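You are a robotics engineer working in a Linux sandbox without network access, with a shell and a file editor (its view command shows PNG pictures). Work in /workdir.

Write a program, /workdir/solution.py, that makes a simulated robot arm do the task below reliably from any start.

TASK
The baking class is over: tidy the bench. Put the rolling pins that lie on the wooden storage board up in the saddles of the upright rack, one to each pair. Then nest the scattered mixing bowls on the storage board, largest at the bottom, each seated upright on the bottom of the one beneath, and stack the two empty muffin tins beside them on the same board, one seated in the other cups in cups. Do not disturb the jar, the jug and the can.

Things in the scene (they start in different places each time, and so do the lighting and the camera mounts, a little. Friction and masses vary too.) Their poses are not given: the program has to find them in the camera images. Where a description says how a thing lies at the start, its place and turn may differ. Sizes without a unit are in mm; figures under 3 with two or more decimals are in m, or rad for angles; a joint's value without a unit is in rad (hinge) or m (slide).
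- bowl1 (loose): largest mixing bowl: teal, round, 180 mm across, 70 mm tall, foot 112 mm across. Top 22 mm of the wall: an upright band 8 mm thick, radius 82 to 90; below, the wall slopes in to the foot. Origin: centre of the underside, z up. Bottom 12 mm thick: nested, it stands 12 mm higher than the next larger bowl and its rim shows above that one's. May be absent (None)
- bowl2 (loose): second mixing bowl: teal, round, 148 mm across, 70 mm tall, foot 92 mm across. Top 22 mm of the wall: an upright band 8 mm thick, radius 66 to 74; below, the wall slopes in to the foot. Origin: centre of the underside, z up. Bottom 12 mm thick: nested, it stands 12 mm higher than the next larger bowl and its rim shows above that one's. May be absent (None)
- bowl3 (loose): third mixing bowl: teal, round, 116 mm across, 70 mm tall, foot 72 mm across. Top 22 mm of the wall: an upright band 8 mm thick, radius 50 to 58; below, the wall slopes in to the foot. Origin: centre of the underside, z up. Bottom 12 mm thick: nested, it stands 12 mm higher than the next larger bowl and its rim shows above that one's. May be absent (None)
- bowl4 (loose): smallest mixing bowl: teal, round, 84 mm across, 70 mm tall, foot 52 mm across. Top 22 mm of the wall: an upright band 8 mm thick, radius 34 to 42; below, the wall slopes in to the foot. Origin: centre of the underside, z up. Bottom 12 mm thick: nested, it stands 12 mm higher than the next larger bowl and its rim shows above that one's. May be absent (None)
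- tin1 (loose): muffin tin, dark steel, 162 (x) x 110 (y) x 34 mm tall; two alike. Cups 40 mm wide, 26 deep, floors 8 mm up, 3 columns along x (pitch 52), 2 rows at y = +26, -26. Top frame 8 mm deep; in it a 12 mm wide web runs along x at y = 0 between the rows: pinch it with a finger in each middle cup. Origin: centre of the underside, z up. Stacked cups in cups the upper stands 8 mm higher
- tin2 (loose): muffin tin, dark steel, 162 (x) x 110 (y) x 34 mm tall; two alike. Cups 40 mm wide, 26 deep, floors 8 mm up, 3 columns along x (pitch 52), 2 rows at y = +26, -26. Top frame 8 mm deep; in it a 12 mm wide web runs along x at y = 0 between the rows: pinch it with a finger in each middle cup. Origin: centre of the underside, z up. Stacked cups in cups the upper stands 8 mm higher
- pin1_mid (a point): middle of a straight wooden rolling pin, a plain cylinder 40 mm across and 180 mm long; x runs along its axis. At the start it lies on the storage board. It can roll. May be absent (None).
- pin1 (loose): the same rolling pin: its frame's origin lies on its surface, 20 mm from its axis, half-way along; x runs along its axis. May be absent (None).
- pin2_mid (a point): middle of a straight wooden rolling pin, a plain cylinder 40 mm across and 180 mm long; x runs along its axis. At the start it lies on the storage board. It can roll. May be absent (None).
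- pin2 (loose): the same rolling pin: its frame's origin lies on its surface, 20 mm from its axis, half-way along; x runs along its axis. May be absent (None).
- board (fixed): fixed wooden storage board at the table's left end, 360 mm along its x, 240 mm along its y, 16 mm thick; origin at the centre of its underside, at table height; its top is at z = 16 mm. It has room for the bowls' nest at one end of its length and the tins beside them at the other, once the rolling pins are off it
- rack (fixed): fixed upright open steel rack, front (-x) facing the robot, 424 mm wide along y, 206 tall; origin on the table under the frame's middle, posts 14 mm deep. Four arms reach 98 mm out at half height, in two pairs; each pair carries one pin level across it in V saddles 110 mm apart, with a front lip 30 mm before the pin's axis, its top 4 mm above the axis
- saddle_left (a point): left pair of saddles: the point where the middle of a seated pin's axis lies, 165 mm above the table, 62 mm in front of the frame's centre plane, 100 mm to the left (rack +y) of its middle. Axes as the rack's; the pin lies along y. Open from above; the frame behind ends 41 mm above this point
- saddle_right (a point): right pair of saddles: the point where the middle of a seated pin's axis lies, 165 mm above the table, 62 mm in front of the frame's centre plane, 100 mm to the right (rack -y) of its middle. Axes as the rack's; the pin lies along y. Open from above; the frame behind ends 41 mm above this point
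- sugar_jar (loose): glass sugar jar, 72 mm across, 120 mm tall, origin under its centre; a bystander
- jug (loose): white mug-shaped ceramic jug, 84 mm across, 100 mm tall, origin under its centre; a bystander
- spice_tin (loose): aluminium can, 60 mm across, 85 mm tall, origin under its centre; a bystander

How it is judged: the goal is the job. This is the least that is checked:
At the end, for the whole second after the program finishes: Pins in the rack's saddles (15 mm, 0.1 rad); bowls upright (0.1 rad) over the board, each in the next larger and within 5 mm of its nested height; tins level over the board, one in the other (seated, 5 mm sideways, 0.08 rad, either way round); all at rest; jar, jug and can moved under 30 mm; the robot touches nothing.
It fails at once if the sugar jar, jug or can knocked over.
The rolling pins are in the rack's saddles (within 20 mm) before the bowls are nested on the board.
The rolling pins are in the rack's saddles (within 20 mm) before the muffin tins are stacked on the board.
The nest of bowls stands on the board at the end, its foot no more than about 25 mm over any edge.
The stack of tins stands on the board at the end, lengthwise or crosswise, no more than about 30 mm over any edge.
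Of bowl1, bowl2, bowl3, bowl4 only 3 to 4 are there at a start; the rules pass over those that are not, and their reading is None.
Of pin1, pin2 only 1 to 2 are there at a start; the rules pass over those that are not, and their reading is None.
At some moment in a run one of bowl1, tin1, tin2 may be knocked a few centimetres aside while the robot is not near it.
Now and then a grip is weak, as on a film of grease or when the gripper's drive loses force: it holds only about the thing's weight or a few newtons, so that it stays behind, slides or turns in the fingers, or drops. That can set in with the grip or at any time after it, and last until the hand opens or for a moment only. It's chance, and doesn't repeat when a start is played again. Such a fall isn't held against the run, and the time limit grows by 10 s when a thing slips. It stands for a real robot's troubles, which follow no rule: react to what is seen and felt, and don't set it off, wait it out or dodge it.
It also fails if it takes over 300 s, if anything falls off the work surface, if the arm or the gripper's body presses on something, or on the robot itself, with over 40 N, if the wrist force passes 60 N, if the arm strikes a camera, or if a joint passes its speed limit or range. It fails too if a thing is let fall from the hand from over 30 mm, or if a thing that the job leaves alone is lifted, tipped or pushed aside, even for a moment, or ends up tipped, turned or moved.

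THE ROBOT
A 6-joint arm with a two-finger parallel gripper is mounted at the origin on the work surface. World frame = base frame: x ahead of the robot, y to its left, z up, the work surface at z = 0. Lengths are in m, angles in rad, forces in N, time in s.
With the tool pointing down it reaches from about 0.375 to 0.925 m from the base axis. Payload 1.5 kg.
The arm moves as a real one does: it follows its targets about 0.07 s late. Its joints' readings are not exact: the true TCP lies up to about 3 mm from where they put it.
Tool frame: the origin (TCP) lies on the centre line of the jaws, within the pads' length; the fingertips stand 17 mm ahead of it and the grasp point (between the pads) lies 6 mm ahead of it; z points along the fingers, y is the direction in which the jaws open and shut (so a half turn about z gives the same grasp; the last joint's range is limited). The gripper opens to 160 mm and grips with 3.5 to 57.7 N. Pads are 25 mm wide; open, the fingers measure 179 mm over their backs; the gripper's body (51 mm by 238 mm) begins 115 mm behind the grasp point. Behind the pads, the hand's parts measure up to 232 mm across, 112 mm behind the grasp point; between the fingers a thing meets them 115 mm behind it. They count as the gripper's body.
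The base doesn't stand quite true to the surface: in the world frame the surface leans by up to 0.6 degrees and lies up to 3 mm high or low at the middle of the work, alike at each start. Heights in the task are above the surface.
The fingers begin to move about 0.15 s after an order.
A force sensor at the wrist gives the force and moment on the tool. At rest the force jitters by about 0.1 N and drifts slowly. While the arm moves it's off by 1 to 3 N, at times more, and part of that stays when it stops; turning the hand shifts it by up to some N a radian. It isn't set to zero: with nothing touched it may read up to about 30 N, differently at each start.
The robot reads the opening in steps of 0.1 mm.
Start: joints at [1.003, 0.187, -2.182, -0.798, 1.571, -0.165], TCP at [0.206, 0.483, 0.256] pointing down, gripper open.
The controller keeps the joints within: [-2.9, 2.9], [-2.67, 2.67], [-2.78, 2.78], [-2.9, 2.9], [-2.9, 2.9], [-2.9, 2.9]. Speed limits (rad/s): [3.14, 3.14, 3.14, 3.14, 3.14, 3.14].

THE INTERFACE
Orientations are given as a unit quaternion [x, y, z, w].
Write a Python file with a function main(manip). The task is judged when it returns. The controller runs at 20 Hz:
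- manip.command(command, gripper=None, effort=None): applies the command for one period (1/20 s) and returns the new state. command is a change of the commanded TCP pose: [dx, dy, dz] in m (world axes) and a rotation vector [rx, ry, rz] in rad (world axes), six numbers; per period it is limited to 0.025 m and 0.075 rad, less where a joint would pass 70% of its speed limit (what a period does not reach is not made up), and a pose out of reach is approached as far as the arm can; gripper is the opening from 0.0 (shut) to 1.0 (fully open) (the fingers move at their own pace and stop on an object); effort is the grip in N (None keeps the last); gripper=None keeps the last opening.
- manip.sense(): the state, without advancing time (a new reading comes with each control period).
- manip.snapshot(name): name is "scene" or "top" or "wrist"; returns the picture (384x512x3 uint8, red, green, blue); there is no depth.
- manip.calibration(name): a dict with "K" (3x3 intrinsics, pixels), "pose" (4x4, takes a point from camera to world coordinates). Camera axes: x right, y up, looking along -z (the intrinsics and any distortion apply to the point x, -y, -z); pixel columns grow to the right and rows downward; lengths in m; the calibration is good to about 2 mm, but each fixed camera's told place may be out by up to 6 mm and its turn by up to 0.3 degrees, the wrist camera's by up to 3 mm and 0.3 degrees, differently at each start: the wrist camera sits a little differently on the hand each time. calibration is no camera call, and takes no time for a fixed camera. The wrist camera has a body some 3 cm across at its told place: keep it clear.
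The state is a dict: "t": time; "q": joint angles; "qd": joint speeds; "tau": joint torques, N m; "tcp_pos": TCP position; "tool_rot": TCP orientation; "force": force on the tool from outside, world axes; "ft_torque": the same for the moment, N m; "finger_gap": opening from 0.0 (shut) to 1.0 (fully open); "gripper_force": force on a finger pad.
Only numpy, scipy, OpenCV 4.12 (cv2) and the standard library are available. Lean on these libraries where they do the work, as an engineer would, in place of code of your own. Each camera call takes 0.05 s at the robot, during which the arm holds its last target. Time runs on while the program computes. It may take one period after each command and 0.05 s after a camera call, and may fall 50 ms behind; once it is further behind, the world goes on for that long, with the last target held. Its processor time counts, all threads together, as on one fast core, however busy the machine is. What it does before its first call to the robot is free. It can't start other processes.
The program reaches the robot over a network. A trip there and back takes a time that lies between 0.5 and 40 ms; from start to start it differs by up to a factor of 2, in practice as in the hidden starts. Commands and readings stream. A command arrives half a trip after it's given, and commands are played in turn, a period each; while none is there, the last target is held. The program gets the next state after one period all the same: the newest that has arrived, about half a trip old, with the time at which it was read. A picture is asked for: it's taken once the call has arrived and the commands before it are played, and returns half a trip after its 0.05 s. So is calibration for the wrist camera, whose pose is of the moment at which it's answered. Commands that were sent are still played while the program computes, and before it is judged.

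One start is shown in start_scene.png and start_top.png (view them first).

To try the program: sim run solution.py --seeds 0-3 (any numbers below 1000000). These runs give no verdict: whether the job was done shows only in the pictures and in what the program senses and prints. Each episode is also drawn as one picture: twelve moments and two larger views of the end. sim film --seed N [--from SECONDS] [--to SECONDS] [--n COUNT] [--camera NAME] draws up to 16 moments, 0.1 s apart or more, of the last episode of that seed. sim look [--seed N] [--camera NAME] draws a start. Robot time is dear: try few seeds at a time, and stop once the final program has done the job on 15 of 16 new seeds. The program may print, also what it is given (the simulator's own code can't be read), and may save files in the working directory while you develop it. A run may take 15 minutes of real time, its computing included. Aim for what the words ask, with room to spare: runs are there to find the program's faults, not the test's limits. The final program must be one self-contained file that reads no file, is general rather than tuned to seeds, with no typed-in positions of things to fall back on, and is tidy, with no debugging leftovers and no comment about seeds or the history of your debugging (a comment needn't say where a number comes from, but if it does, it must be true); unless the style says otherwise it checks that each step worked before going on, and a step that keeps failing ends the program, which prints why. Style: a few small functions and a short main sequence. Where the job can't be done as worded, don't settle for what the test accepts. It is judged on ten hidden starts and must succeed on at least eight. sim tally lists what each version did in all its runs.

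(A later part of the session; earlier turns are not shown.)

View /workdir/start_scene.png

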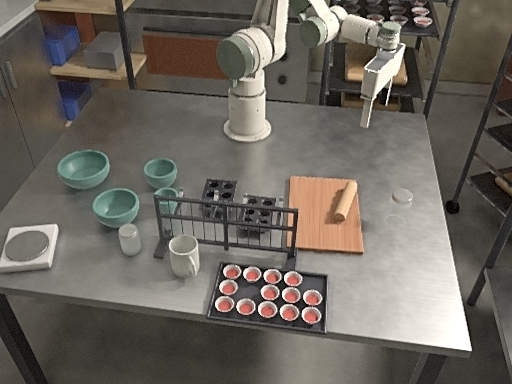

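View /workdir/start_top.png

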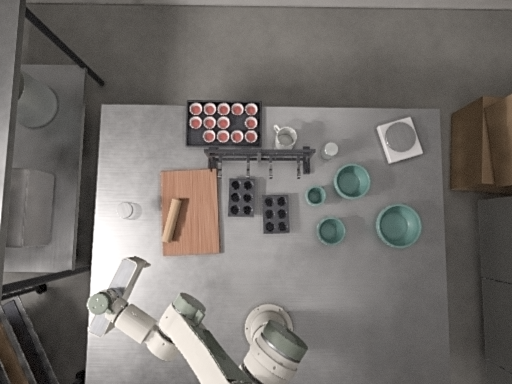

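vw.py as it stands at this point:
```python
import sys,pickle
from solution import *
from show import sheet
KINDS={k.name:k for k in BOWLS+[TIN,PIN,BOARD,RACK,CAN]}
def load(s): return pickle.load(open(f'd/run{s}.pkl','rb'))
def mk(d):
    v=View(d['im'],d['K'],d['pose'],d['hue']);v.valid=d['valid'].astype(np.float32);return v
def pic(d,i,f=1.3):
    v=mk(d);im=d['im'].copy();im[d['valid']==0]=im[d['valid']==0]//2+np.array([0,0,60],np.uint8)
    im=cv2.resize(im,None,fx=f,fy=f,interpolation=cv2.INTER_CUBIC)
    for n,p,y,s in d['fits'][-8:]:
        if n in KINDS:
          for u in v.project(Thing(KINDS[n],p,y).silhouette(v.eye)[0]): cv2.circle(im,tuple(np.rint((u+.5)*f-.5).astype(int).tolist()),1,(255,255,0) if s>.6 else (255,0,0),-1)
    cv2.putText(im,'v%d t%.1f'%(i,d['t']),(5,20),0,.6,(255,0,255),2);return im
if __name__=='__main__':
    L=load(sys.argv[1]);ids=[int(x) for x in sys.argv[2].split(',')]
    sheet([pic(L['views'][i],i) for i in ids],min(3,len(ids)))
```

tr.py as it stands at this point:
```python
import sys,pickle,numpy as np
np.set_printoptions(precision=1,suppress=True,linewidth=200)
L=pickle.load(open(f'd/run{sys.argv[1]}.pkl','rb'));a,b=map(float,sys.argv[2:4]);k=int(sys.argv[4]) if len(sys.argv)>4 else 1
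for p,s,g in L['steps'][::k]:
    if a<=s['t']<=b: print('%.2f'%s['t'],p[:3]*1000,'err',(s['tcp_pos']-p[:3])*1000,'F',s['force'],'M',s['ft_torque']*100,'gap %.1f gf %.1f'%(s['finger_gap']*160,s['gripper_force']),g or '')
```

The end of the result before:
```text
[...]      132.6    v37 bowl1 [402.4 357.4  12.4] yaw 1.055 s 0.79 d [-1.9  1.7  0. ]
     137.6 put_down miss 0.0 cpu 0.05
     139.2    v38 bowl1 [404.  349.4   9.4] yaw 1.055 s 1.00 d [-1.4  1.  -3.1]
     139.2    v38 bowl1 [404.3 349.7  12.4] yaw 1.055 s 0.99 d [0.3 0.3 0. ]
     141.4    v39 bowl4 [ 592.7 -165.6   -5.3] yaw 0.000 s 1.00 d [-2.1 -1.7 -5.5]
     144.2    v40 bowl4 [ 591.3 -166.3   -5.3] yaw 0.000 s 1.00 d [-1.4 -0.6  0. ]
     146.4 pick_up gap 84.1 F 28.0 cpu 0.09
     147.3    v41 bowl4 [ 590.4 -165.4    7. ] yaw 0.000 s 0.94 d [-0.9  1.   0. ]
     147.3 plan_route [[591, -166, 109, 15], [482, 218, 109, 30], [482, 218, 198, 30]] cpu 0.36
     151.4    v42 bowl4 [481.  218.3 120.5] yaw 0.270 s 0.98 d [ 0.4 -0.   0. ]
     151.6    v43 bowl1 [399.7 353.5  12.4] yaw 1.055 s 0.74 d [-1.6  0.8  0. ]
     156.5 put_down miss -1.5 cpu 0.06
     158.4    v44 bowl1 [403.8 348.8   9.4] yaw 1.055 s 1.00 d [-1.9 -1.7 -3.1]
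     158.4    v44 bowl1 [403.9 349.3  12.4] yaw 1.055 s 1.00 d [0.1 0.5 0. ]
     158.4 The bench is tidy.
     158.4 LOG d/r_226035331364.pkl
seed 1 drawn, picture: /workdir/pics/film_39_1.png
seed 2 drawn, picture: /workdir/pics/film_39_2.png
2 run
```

```bash
cd /workdir; python3 -c "
from vw import *
L=load(2);M=load(1)
sheet([pic(M['views'][i],i) for i in (28,34,35,40,41,47)]+[pic(L['views'][i],i) for i in (24,25,39,43,44,38)],3)"; python3 tr.py 2 85.3 86.3 2; python3 tr.py 2 95.4 98.4 2
```

View /workdir/m.png

View /workdir/pics/film_39_1.png

```text
85.39 [ 539.3 -366.2   73.5] err [ 0.8 -0.4  0.7] F [ -2.7  -4.2 -16.6] M [-10.1 -73.    7.5] gap 8.0 gf 44.8 
85.49 [ 539.3 -366.2   73.8] err [ 0.9 -0.1  0.5] F [ -3.5  -3.5 -16. ] M [  8.7 -53.2  10. ] gap 8.0 gf 33.9 
85.59 [ 539.3 -366.2   75.3] err [ 0.6  0.2 -1.5] F [ -2.7  -4.  -17.2] M [ -5.2 -78.    3.5] gap 8.1 gf 31.0 
85.69 [ 539.3 -366.2   78.6] err [ 0.3  0.3 -3.7] F [ -2.2  -4.  -17.6] M [ -4.7 -75.8   5. ] gap 8.1 gf 31.0 
85.79 [ 539.3 -366.2   82.4] err [ 0.2  0.4 -4.2] F [ -2.3  -3.7 -18.2] M [  0.9 -68.9   6.4] gap 7.8 gf 31.0 
85.89 [ 539.3 -366.2   84.8] err [-0.5  0.2 -2.7] F [ -2.9  -3.8 -19.5] M [ -1.8 -23.8   6.2] gap 7.8 gf 31.0 
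85.99 [ 539.3 -366.2   85.5] err [-0.9  0.4 -1.2] F [ -3.   -3.8 -20.1] M [  2.4 -13.1   6.2] gap 7.8 gf 31.0 
86.09 [ 539.3 -366.2   85.5] err [-0.6  0.2 -0.3] F [ -3.1  -4.  -19.8] M [ -0.6 -16.9   6.4] gap 7.8 gf 31.0 
95.40 [359.2 278.1 102.6] err [1.  0.1 0.8] F [ -2.5  -4.8 -19.8] M [15.3 -8.4  1.8] gap 7.7 gf 45.0 
95.58 [359.2 278.1 102.6] err [ 0.6 -0.1  0.7] F [ -2.5  -4.9 -20.1] M [12.2 -8.   1.6] gap 7.7 gf 45.0 
95.68 [359.1 278.1 102.6] err [ 0.4 -0.   0.6] F [ -2.3  -5.1 -20.1] M [12.4 -7.3  1.3] gap 7.7 gf 45.0 
95.78 [359.1 278.2 102.6] err [ 0.4 -0.   0.6] F [ -2.6  -5.1 -20.2] M [12.2 -8.6  1.9] gap 7.7 gf 45.0 
95.88 [359.1 278.2 102.6] err [ 0.2 -0.   0.4] F [ -2.7  -5.2 -20. ] M [11.6 -7.8  1.4] gap 7.7 gf 45.0 
95.98 [359.1 278.2 102.6] err [ 0.1 -0.   0.3] F [ -2.5  -5.2 -20.1] M [11.8 -7.6  1.5] gap 7.7 gf 45.0 
96.08 [359.1 278.2 102.6] err [ 0.  -0.   0.1] F [ -2.6  -5.2 -20.1] M [13.1 -8.1  1.5] gap 7.7 gf 45.0 
96.18 [359.1 278.2 102.4] err [-0.  -0.   0.2] F [ -2.4  -5.1 -20.1] M [12.5 -8.2  0.7] gap 7.7 gf 45.0 
96.28 [359.1 278.2 101.5] err [-0.  -0.   0.9] F [ -2.5  -5.2 -20.2] M [11.  -8.   1.5] gap 7.7 gf 45.0 
96.38 [359.1 278.2  99.6] err [0.2 0.1 2.2] F [ -2.3  -5.3 -19.8] M [12.6 -9.1  1.4] gap 7.7 gf 45.0 
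96.48 [359.1 278.2  97. ] err [0.1 0.1 2.8] F [ -2.5  -5.  -19.9] M [11.8 -8.9  1.4] gap 7.7 gf 45.0 
96.58 [359.1 278.2  94.2] err [-0.  -0.1  2.7] F [ -2.6  -5.7 -19.7] M [11.1 -8.8  1.7] gap 7.7 gf 45.0 
96.68 [359.1 278.2  91.5] err [0.5 0.3 2.9] F [ -3.1  -5.4 -16.8] M [ 24.3 -16.6   2.5] gap 7.7 gf 45.0 
96.78 [359.1 278.2  89.6] err [0.9 0.6 2.6] F [ -3.4  -5.9 -14.6] M [ 30.7 -25.5   2.4] gap 7.7 gf 45.3 
96.88 [359.1 278.2  98.3] err [ 0.5  0.5 -8. ] F [ -0.7  -3.5 -16.4] M [  93.3 -115.7   -2.1] gap 7.7 gf 45.7 
96.98 [359.1 278.2 100.7] err [-1.3 -0.  -3.5] F [ -2.6  -4.  -19.2] M [25.8 -6.4  1.6] gap 7.7 gf 45.0 
97.08 [359.1 278.2 100.7] err [-0.1  0.1  1.4] F [ -2.1  -4.7 -18.2] M [ 19.6 -18.1  -0.8] gap 7.7 gf 45.0 
97.18 [359.1 278.2 100.7] err [-1.  -0.6  0.1] F [ -2.8  -5.8 -20.9] M [-0.4 -1.3  0.6] gap 7.7 gf 45.0 
97.28 [359.1 278.2 100.7] err [-0.8 -0.5 -0.3] F [ -2.1  -5.8 -19.9] M [  7.4 -10.6   1.5] gap 7.7 gf 45.0 
97.38 [359.1 278.2 100.7] err [-0.9 -0.3 -0.5] F [ -2.5  -5.3 -20.1] M [13.7 -7.9  1.7] gap 7.7 gf 45.0 
97.48 [359.1 278.2  99.5] err [-0.7 -0.2  0.8] F [ -2.5  -5.  -19.9] M [12.1 -5.4  1.1] gap 7.7 gf 45.0 
97.58 [359.1 278.2  98.3] err [-0.2 -0.1  1.2] F [ -2.4  -5.3 -20.1] M [ 11.  -12.3   0.5] gap 7.7 gf 45.0 
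97.68 [359.1 278.2  97.1] err [-0.3 -0.1  0.9] F [ -2.3  -5.1 -20.2] M [11.5 -7.2  1.1] gap 7.7 gf 45.0 
97.78 [359.1 278.2  95.9] err [-0.   0.1  1.1] F [ -2.7  -5.1 -19.7] M [14.1 -7.9  2. ] gap 7.7 gf 45.0 
97.88 [359.1 278.2  94.7] err [0.4 0.3 1.4] F [ -3.   -5.5 -18.9] M [ 17.5 -11.9   1.7] gap 7.7 gf 44.9 
97.98 [359.1 278.2  93.5] err [0.7 0.5 1.6] F [ -2.9  -5.4 -17.9] M [ 20.7 -13.    2.7] gap 7.7 gf 45.0 
98.08 [359.1 278.2  92.3] err [0.8 0.6 1.8] F [ -3.1  -5.9 -16.6] M [ 23.6 -17.9   2.1] gap 7.7 gf 45.0 
98.18 [359.1 278.2  94.8] err [ 0.6  0.5 -1.8] F [ -1.8  -4.8 -18. ] M [ 59.  -68.5  -2. ] gap 7.7 gf 45.2 {'gripper': 0.1875, 'effort': None}
98.28 [359.1 278.2  94.8] err [0.4 0.7 0.3] F [ -2.3  -4.6 -17.6] M [ 35.4 -33.   -0.7] gap 7.7 gf 45.0 {'gripper': 0.1875, 'effort': None}
98.38 [359.1 278.2  94.8] err [-0.3  0.1 -0.1] F [ -2.7  -5.2 -18.6] M [ 23.9 -12.4   1.3] gap 14.6 gf 0.0 {'gripper': 0.1875, 'effort': None}
```

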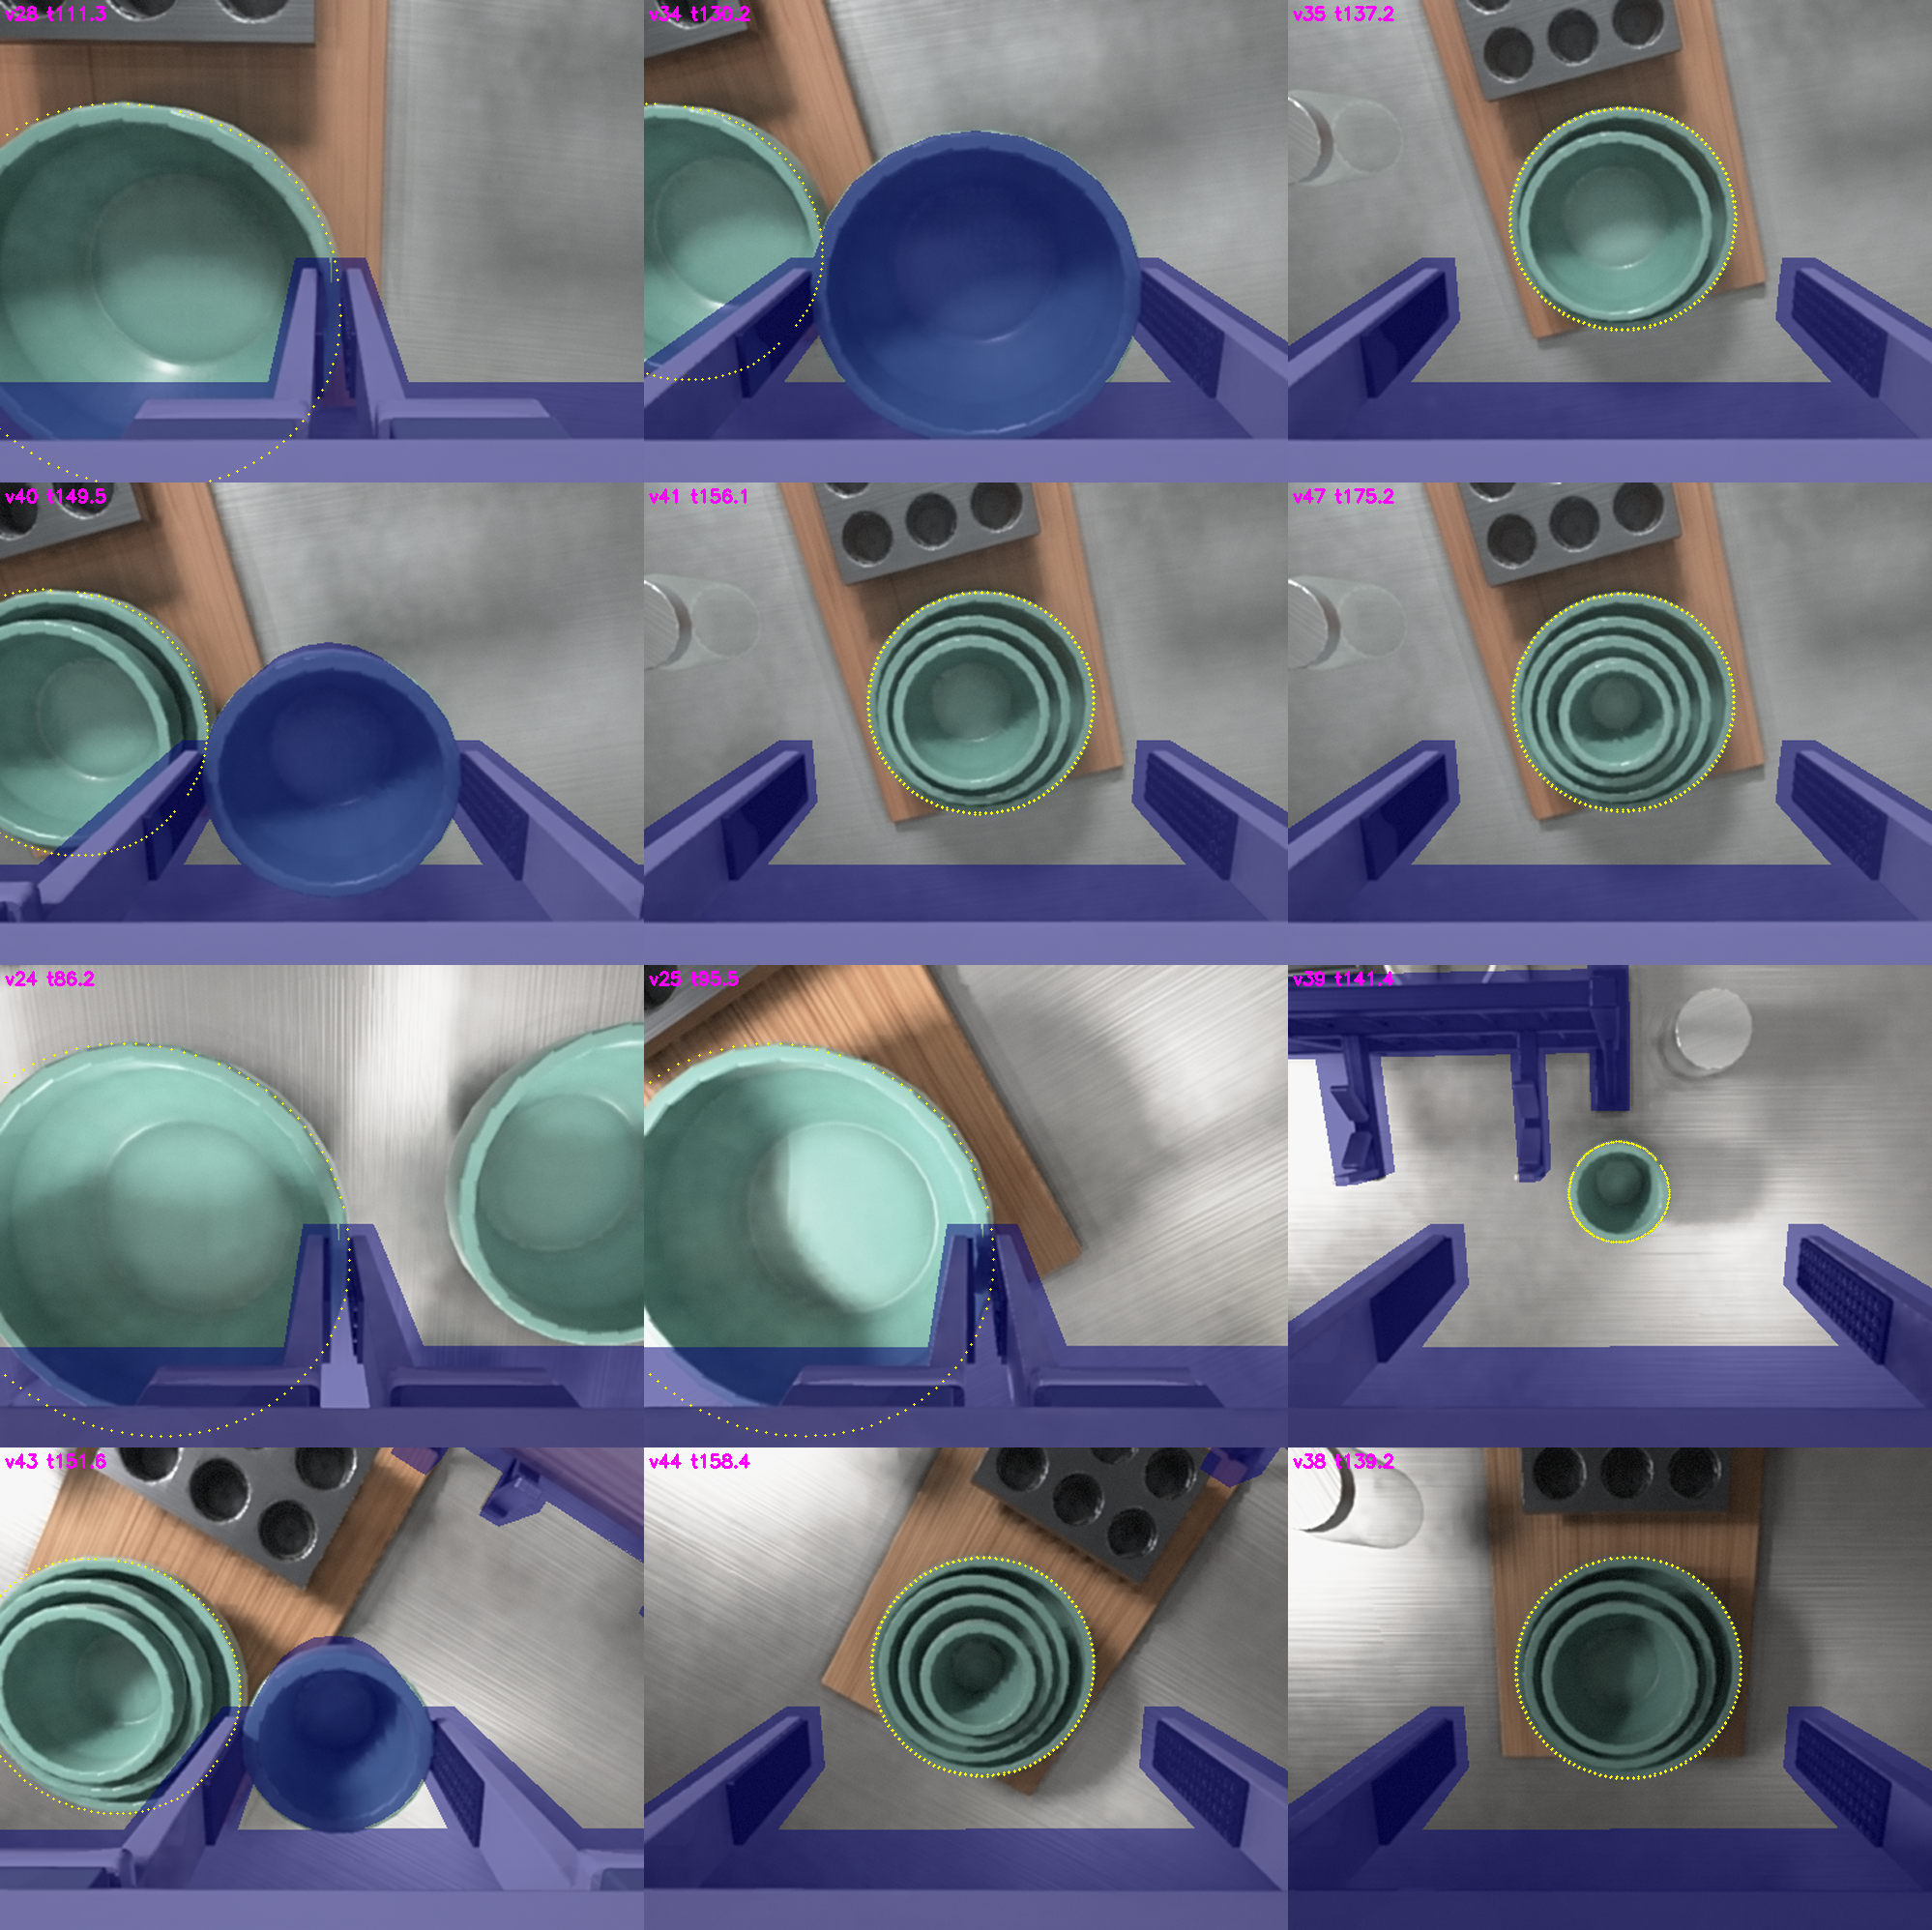

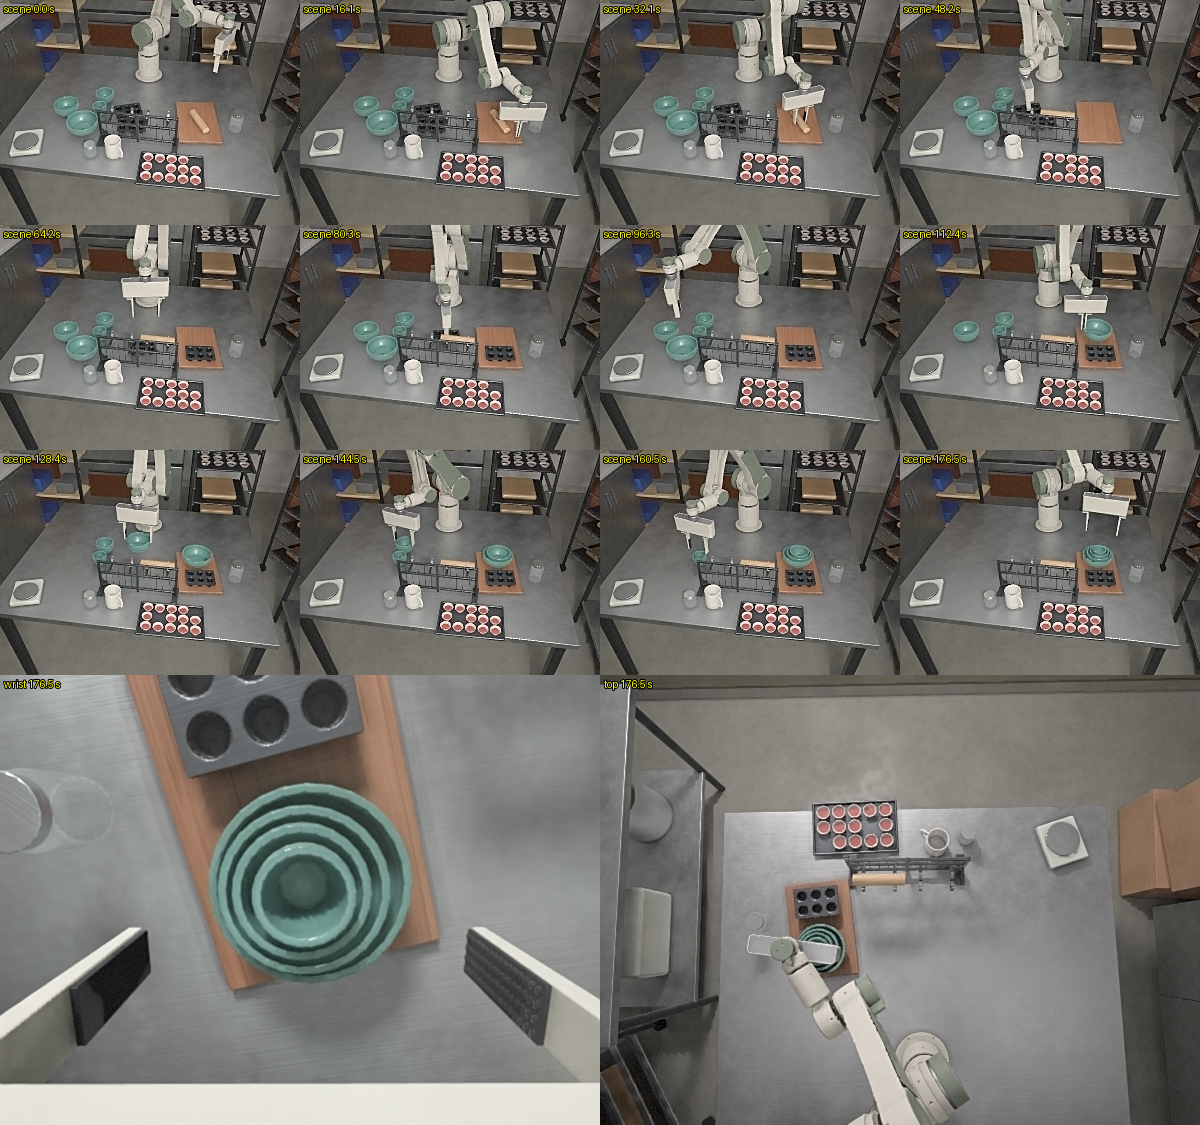

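```bash
cd /workdir; cat > t7.py <<'E'
from vw import *
np.set_printoptions(precision=1,suppress=True,linewidth=200)
def variants(k):
    r=k.radius;inner=circle(r-.008,.07,.07,120);inner[:,2:4]*=-1;top=circle(r,.07,.07,120)
    return dict(band=k,top=replace(k,outline=top),ring=replace(k,outline=np.vstack([top,inner]),colour='light'),ringt=replace(k,outline=np.vstack([top,inner])))
def t(s,i,k,p,reach=.06,free=True):
    v=mk(load(s)['views'][i]);v.channels['light']=v.channels['light']/3;p=np.array(p)/1000
    o=[]
    for n,kk in variants(BOWLS[k]).items():
        r=measure(v,Thing(kk,p),reach,0,free);o.append('%s %s %.2f'%(n,(r.pos-p)*1000,r.score))
    print(s,i,k,' | '.join(o))
print('side');t(1,34,0,(409.6,355,12.3),free=False);t(1,40,0,(412.7,358.2,12.3),free=False);t(1,46,0,(412.7,358.2,12.3),free=False)
t(2,31,0,(403.6,349,12.4),free=False);t(2,37,0,(404.3,349.8,12.4),free=False);t(2,43,0,(404.3,349.8,12.4),free=False)
print('free');t(1,25,0,(640.7,-293.2,1.6));t(1,30,1,(504.2,-443.2,2.3));t(1,36,2,(357.8,-239,.4));t(1,42,3,(489.7,-236.2,.8));t(2,39,3,(592.7,-165.6,.2));t(2,33,2,(441.7,-188,.1));t(1,29,0,(409.6,355,12.3));t(2,26,0,(403.6,349,12.4))
print('nest')
for s,ids,p in ((1,(35,41,47),(412.7,358.2)),(2,(32,38,44),(404.3,349.8))):
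  for n,i in enumerate(ids):
    for k in range(4): t(s,i,k,(*p,12.3+12*k),.03) if k>=n+1 else 0
E
python3 t7.py; python3 tr.py 2 86.1 95.4 6 | cut -c1-130
```

```text
side
1 34 0 band [1.9 8.9 0. ] 0.78 | top [-0.3 -0.4  0. ] 0.78 | ring [0.5 0.6 0. ] 0.82 | ringt [0.8 0.4 0. ] 0.79
1 40 0 band [0.2 7.8 0. ] 0.84 | top [-1.5  0.4  0. ] 0.98 | ring [-0.7  1.5  0. ] 0.85 | ringt [-0.8  1.1  0. ] 0.90
1 46 0 band [-0.4  5.9  0. ] 0.79 | top [-1.4  0.4  0. ] 0.97 | ring [-0.7  1.4  0. ] 0.76 | ringt [-0.6  1.1  0. ] 0.85
2 31 0 band [-1.7  8.3  0. ] 0.81 | top [-1.7 -0.8  0. ] 0.81 | ring [-0.8 -0.2  0. ] 0.78 | ringt [-1.4 -0.7  0. ] 0.60
2 37 0 band [-1.9  7.7  0. ] 0.77 | top [-1.4  0.3  0. ] 1.00 | ring [-0.7  1.3  0. ] 0.85 | ringt [-0.8  0.8  0. ] 0.93
2 43 0 band [-4.6  3.7  0. ] 0.74 | top [-1.4 -0.9  0. ] 1.00 | ring [-1.1  0.3  0. ] 0.88 | ringt [-1.1 -0.5  0. ] 0.81
free
1 25 0 band [ 0.3  0.2 -2. ] 1.00 | top [ 0.1 -0.1 -1.6] 1.00 | ring [ 0.7 -0.1 -0.3] 0.71 | ringt [ 0.1 -0.2 -1.5] 0.56
1 30 1 band [-0.   0.  -0.2] 1.00 | top [-0.   0.  -0.2] 1.00 | ring [0.6 0.4 1.7] 0.71 | ringt [0.3 0.1 0.3] 0.77
1 36 2 band [-0.1  0.1 -0.6] 1.00 | top [ 0.   0.  -0.4] 1.00 | ring [0.5 0.4 1.1] 0.80 | ringt [ 0.1  0.1 -0.2] 0.74
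1 42 3 band [-0.5  0.  -3. ] 1.00 | top [ 0.2 -0.  -1.2] 1.00 | ring [ 0.9  0.2 -0.6] 0.90 | ringt [ 0.1  0.  -1.6] 0.80
2 39 3 band [ 0.  -0.  -5.5] 1.00 | top [ 1.5  0.1 -1.8] 1.00 | ring [ 1.5  0.9 -1.4] 0.82 | ringt [ 1.7  0.4 -0.9] 0.85
2 33 2 band [-0.5 -0.1 -2.4] 1.00 | top [-0.   0.  -1.4] 1.00 | ring [-0.3  0.9 -1.9] 0.82 | ringt [ 0.3  0.3 -0.2] 0.80
1 29 0 band [-0.7  0.2 -2.5] 1.00 | top [-0.2 -0.2 -1.8] 1.00 | ring [ 1.2 -1.1  0.9] 0.96 | ringt [ 0.6 -0.2 -0.4] 0.73
2 26 0 band [ 0.1  0.2 -3.9] 1.00 | top [ 0.1 -0.1 -3.7] 1.00 | ring [ 0.8 -0.2 -0.2] 0.92 | ringt [ 0.2 -0.1 -3.7] 0.54
nest
1 35 1 band [1.2 8.6 9.5] 0.82 | top [1.2 8.6 9.5] 0.82 | ring [-0.4  5.9  2.2] 1.00 | ringt [-0.3  6.3  2.5] 0.65
1 35 2 band [-13.6   5.2  16.3] 0.34 | top [-13.8   5.2  16. ] 0.34 | ring [16.6  6.5 -7. ] 0.29 | ringt [15.2  1.2 42.8] 0.32
1 35 3 band [-23.9   9.1  16.4] 0.32 | top [-23.9   9.1  16.4] 0.32 | ring [ 25.2 -13.1   3.5] 0.29 | ringt [ 20.9 -16.5  11.6] 0.21
1 41 2 band [ 1.2  8.  -1. ] 0.95 | top [ 1.5  7.9 -0.5] 0.96 | ring [2.2 8.  3. ] 1.00 | ringt [ 1.6  8.  -0.1] 0.59
1 41 3 band [-21.9 -24.2   2.9] 0.25 | top [-14.8 -28.5   6.1] 0.28 | ring [ 24.  -14.9  -2.4] 0.40 | ringt [15.7 -2.1 -2.6] 0.20
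1 47 3 band [-0.6  6.3 -3.7] 0.88 | top [ 1.   6.1 -0.4] 0.87 | ring [1.9 5.9 3.9] 1.00 | ringt [ 0.9  6.2 -0.6] 0.52
2 32 1 band [-1.3  9.2  6.5] 0.77 | top [-1.3  9.2  6.5] 0.77 | ring [-1.   7.5  2.2] 0.91 | ringt [-1.3  8.4  3.1] 0.56
2 32 2 band [-15.5  -1.2  12.9] 0.28 | top [-15.5  -1.2  12.9] 0.28 | ring [14.1  1.9  8.9] 0.42 | ringt [15.2 10.2 24.7] 0.23
2 32 3 band [  3.9 -18.7   4.1] 0.21 | top [  7.  -18.3   5.8] 0.23 | ring [26.4 -6.4 11.6] 0.42 | ringt [-13.8  30.1   6.4] 0.15
2 38 2 band [-1.2  7.3 -2.2] 0.96 | top [-0.8  7.3 -1.5] 0.96 | ring [0.  7.4 2.5] 0.94 | ringt [-0.5  7.6 -0.4] 0.75
2 38 3 band [-19.5 -23.5   5.7] 0.23 | top [-23.1 -17.6   7.1] 0.23 | ring [16.4 13.2 -1.8] 0.50 | ringt [18.9  9.7 34.7] 0.29
2 44 3 band [-2.1  3.8 -4.7] 0.97 | top [-1.1  4.5 -2.1] 0.97 | ring [-0.6  5.1  2.6] 0.97 | ringt [-1.   4.9 -0.8] 0.80
89.80 [ 539.3 -366.2   89.1] err [-0.  -0.  -3.5] F [ -2.8  -3.9 -20.2] M [ -0.5 -15.5   5. ] gap 7.8 gf 31.0 
90.10 [ 539.3 -366.2  139. ] err [ -0.8   0.5 -21.6] F [ -2.8  -3.9 -20.7] M [ -0.5 -12.7   6.3] gap 7.7 gf 45.0 
90.40 [ 539.3 -366.2  162. ] err [ 1.5 -1.4  2.9] F [ -2.8  -4.2 -18.1] M [ -1.8 -18.1   6.2] gap 7.7 gf 45.0 
90.70 [ 534.7 -358.4  162. ] err [ 2.2 -5.8 -1.4] F [ -2.5  -4.7 -20.7] M [ -7.2 -17.5   4.2] gap 7.7 gf 45.0 
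91.00 [ 521.8 -336.8  162. ] err [ 3.2 -8.1 -1.4] F [ -2.4  -4.8 -21.2] M [  6.  -13.4   5.5] gap 7.7 gf 45.0 
91.30 [ 508.7 -314.7  162. ] err [ 3.5 -8.3 -0.9] F [ -3.2  -4.4 -20.5] M [  8.6 -11.5   4.1] gap 7.7 gf 45.0 
91.60 [ 494.8 -278.2  162. ] err [  4.3 -18.5  -0.3] F [ -2.3  -5.8 -20.9] M [ 1.4 -8.   2.6] gap 7.7 gf 45.0 
91.90 [ 479.5 -215.9  162. ] err [  4.9 -22.4   0.2] F [ -2.7  -5.3 -20.3] M [13.1 -7.5  1.3] gap 7.7 gf 45.0 
92.20 [ 464.1 -152.9  162. ] err [  5.5 -22.4   0.7] F [ -1.7  -5.6 -20.4] M [11.8 -7.9  1.2] gap 7.7 gf 45.0 
92.50 [448.8 -89.8 162. ] err [  6.  -22.5   1.1] F [ -2.5  -5.2 -21.2] M [12.4 -7.   1.5] gap 7.7 gf 45.0 
92.80 [433.4 -26.7 162. ] err [  6.4 -22.4   1.3] F [ -2.5  -5.1 -20.1] M [12.8 -7.9  1.9] gap 7.7 gf 45.0 
93.10 [418.1  36.3 162. ] err [  6.8 -22.2   1.4] F [ -2.2  -5.6 -20.2] M [11.8 -7.7  1.1] gap 7.7 gf 45.0 
93.40 [402.7  99.4 162. ] err [  7.  -21.9   1.5] F [ -2.8  -4.7 -20.1] M [12.  -7.5  1.8] gap 7.7 gf 45.0 
93.70 [387.3 162.5 162. ] err [  6.9 -21.6   2. ] F [ -1.2  -5.3 -19.5] M [11.9 -9.8  0.7] gap 7.7 gf 45.0 
94.00 [372.  225.5 162. ] err [  6.8 -21.3   1.9] F [ -2.2  -6.1 -20.6] M [12.7 -7.8  2.1] gap 7.7 gf 45.0 
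94.30 [360.  274.6 162. ] err [  4.  -10.3   1.9] F [ -2.4  -4.5 -19.9] M [25.9 -4.   3.7] gap 7.7 gf 45.0 
94.60 [359.2 278.1 158.8] err [ 0.6 -0.3  3.5] F [ -2.   -5.1 -19.7] M [ 7.9 -9.4  1. ] gap 7.7 gf 45.0 
94.90 [359.2 278.1 115.7] err [ 2.1  0.6 18.4] F [ -2.   -4.9 -19.1] M [14.4 -9.6  0.5] gap 7.7 gf 45.0 
95.20 [359.2 278.1 102.6] err [-0.2 -0.7 -2. ] F [ -2.8  -5.1 -20.9] M [ 9.9 -6.9  1.8] gap 7.7 gf 45.0
```

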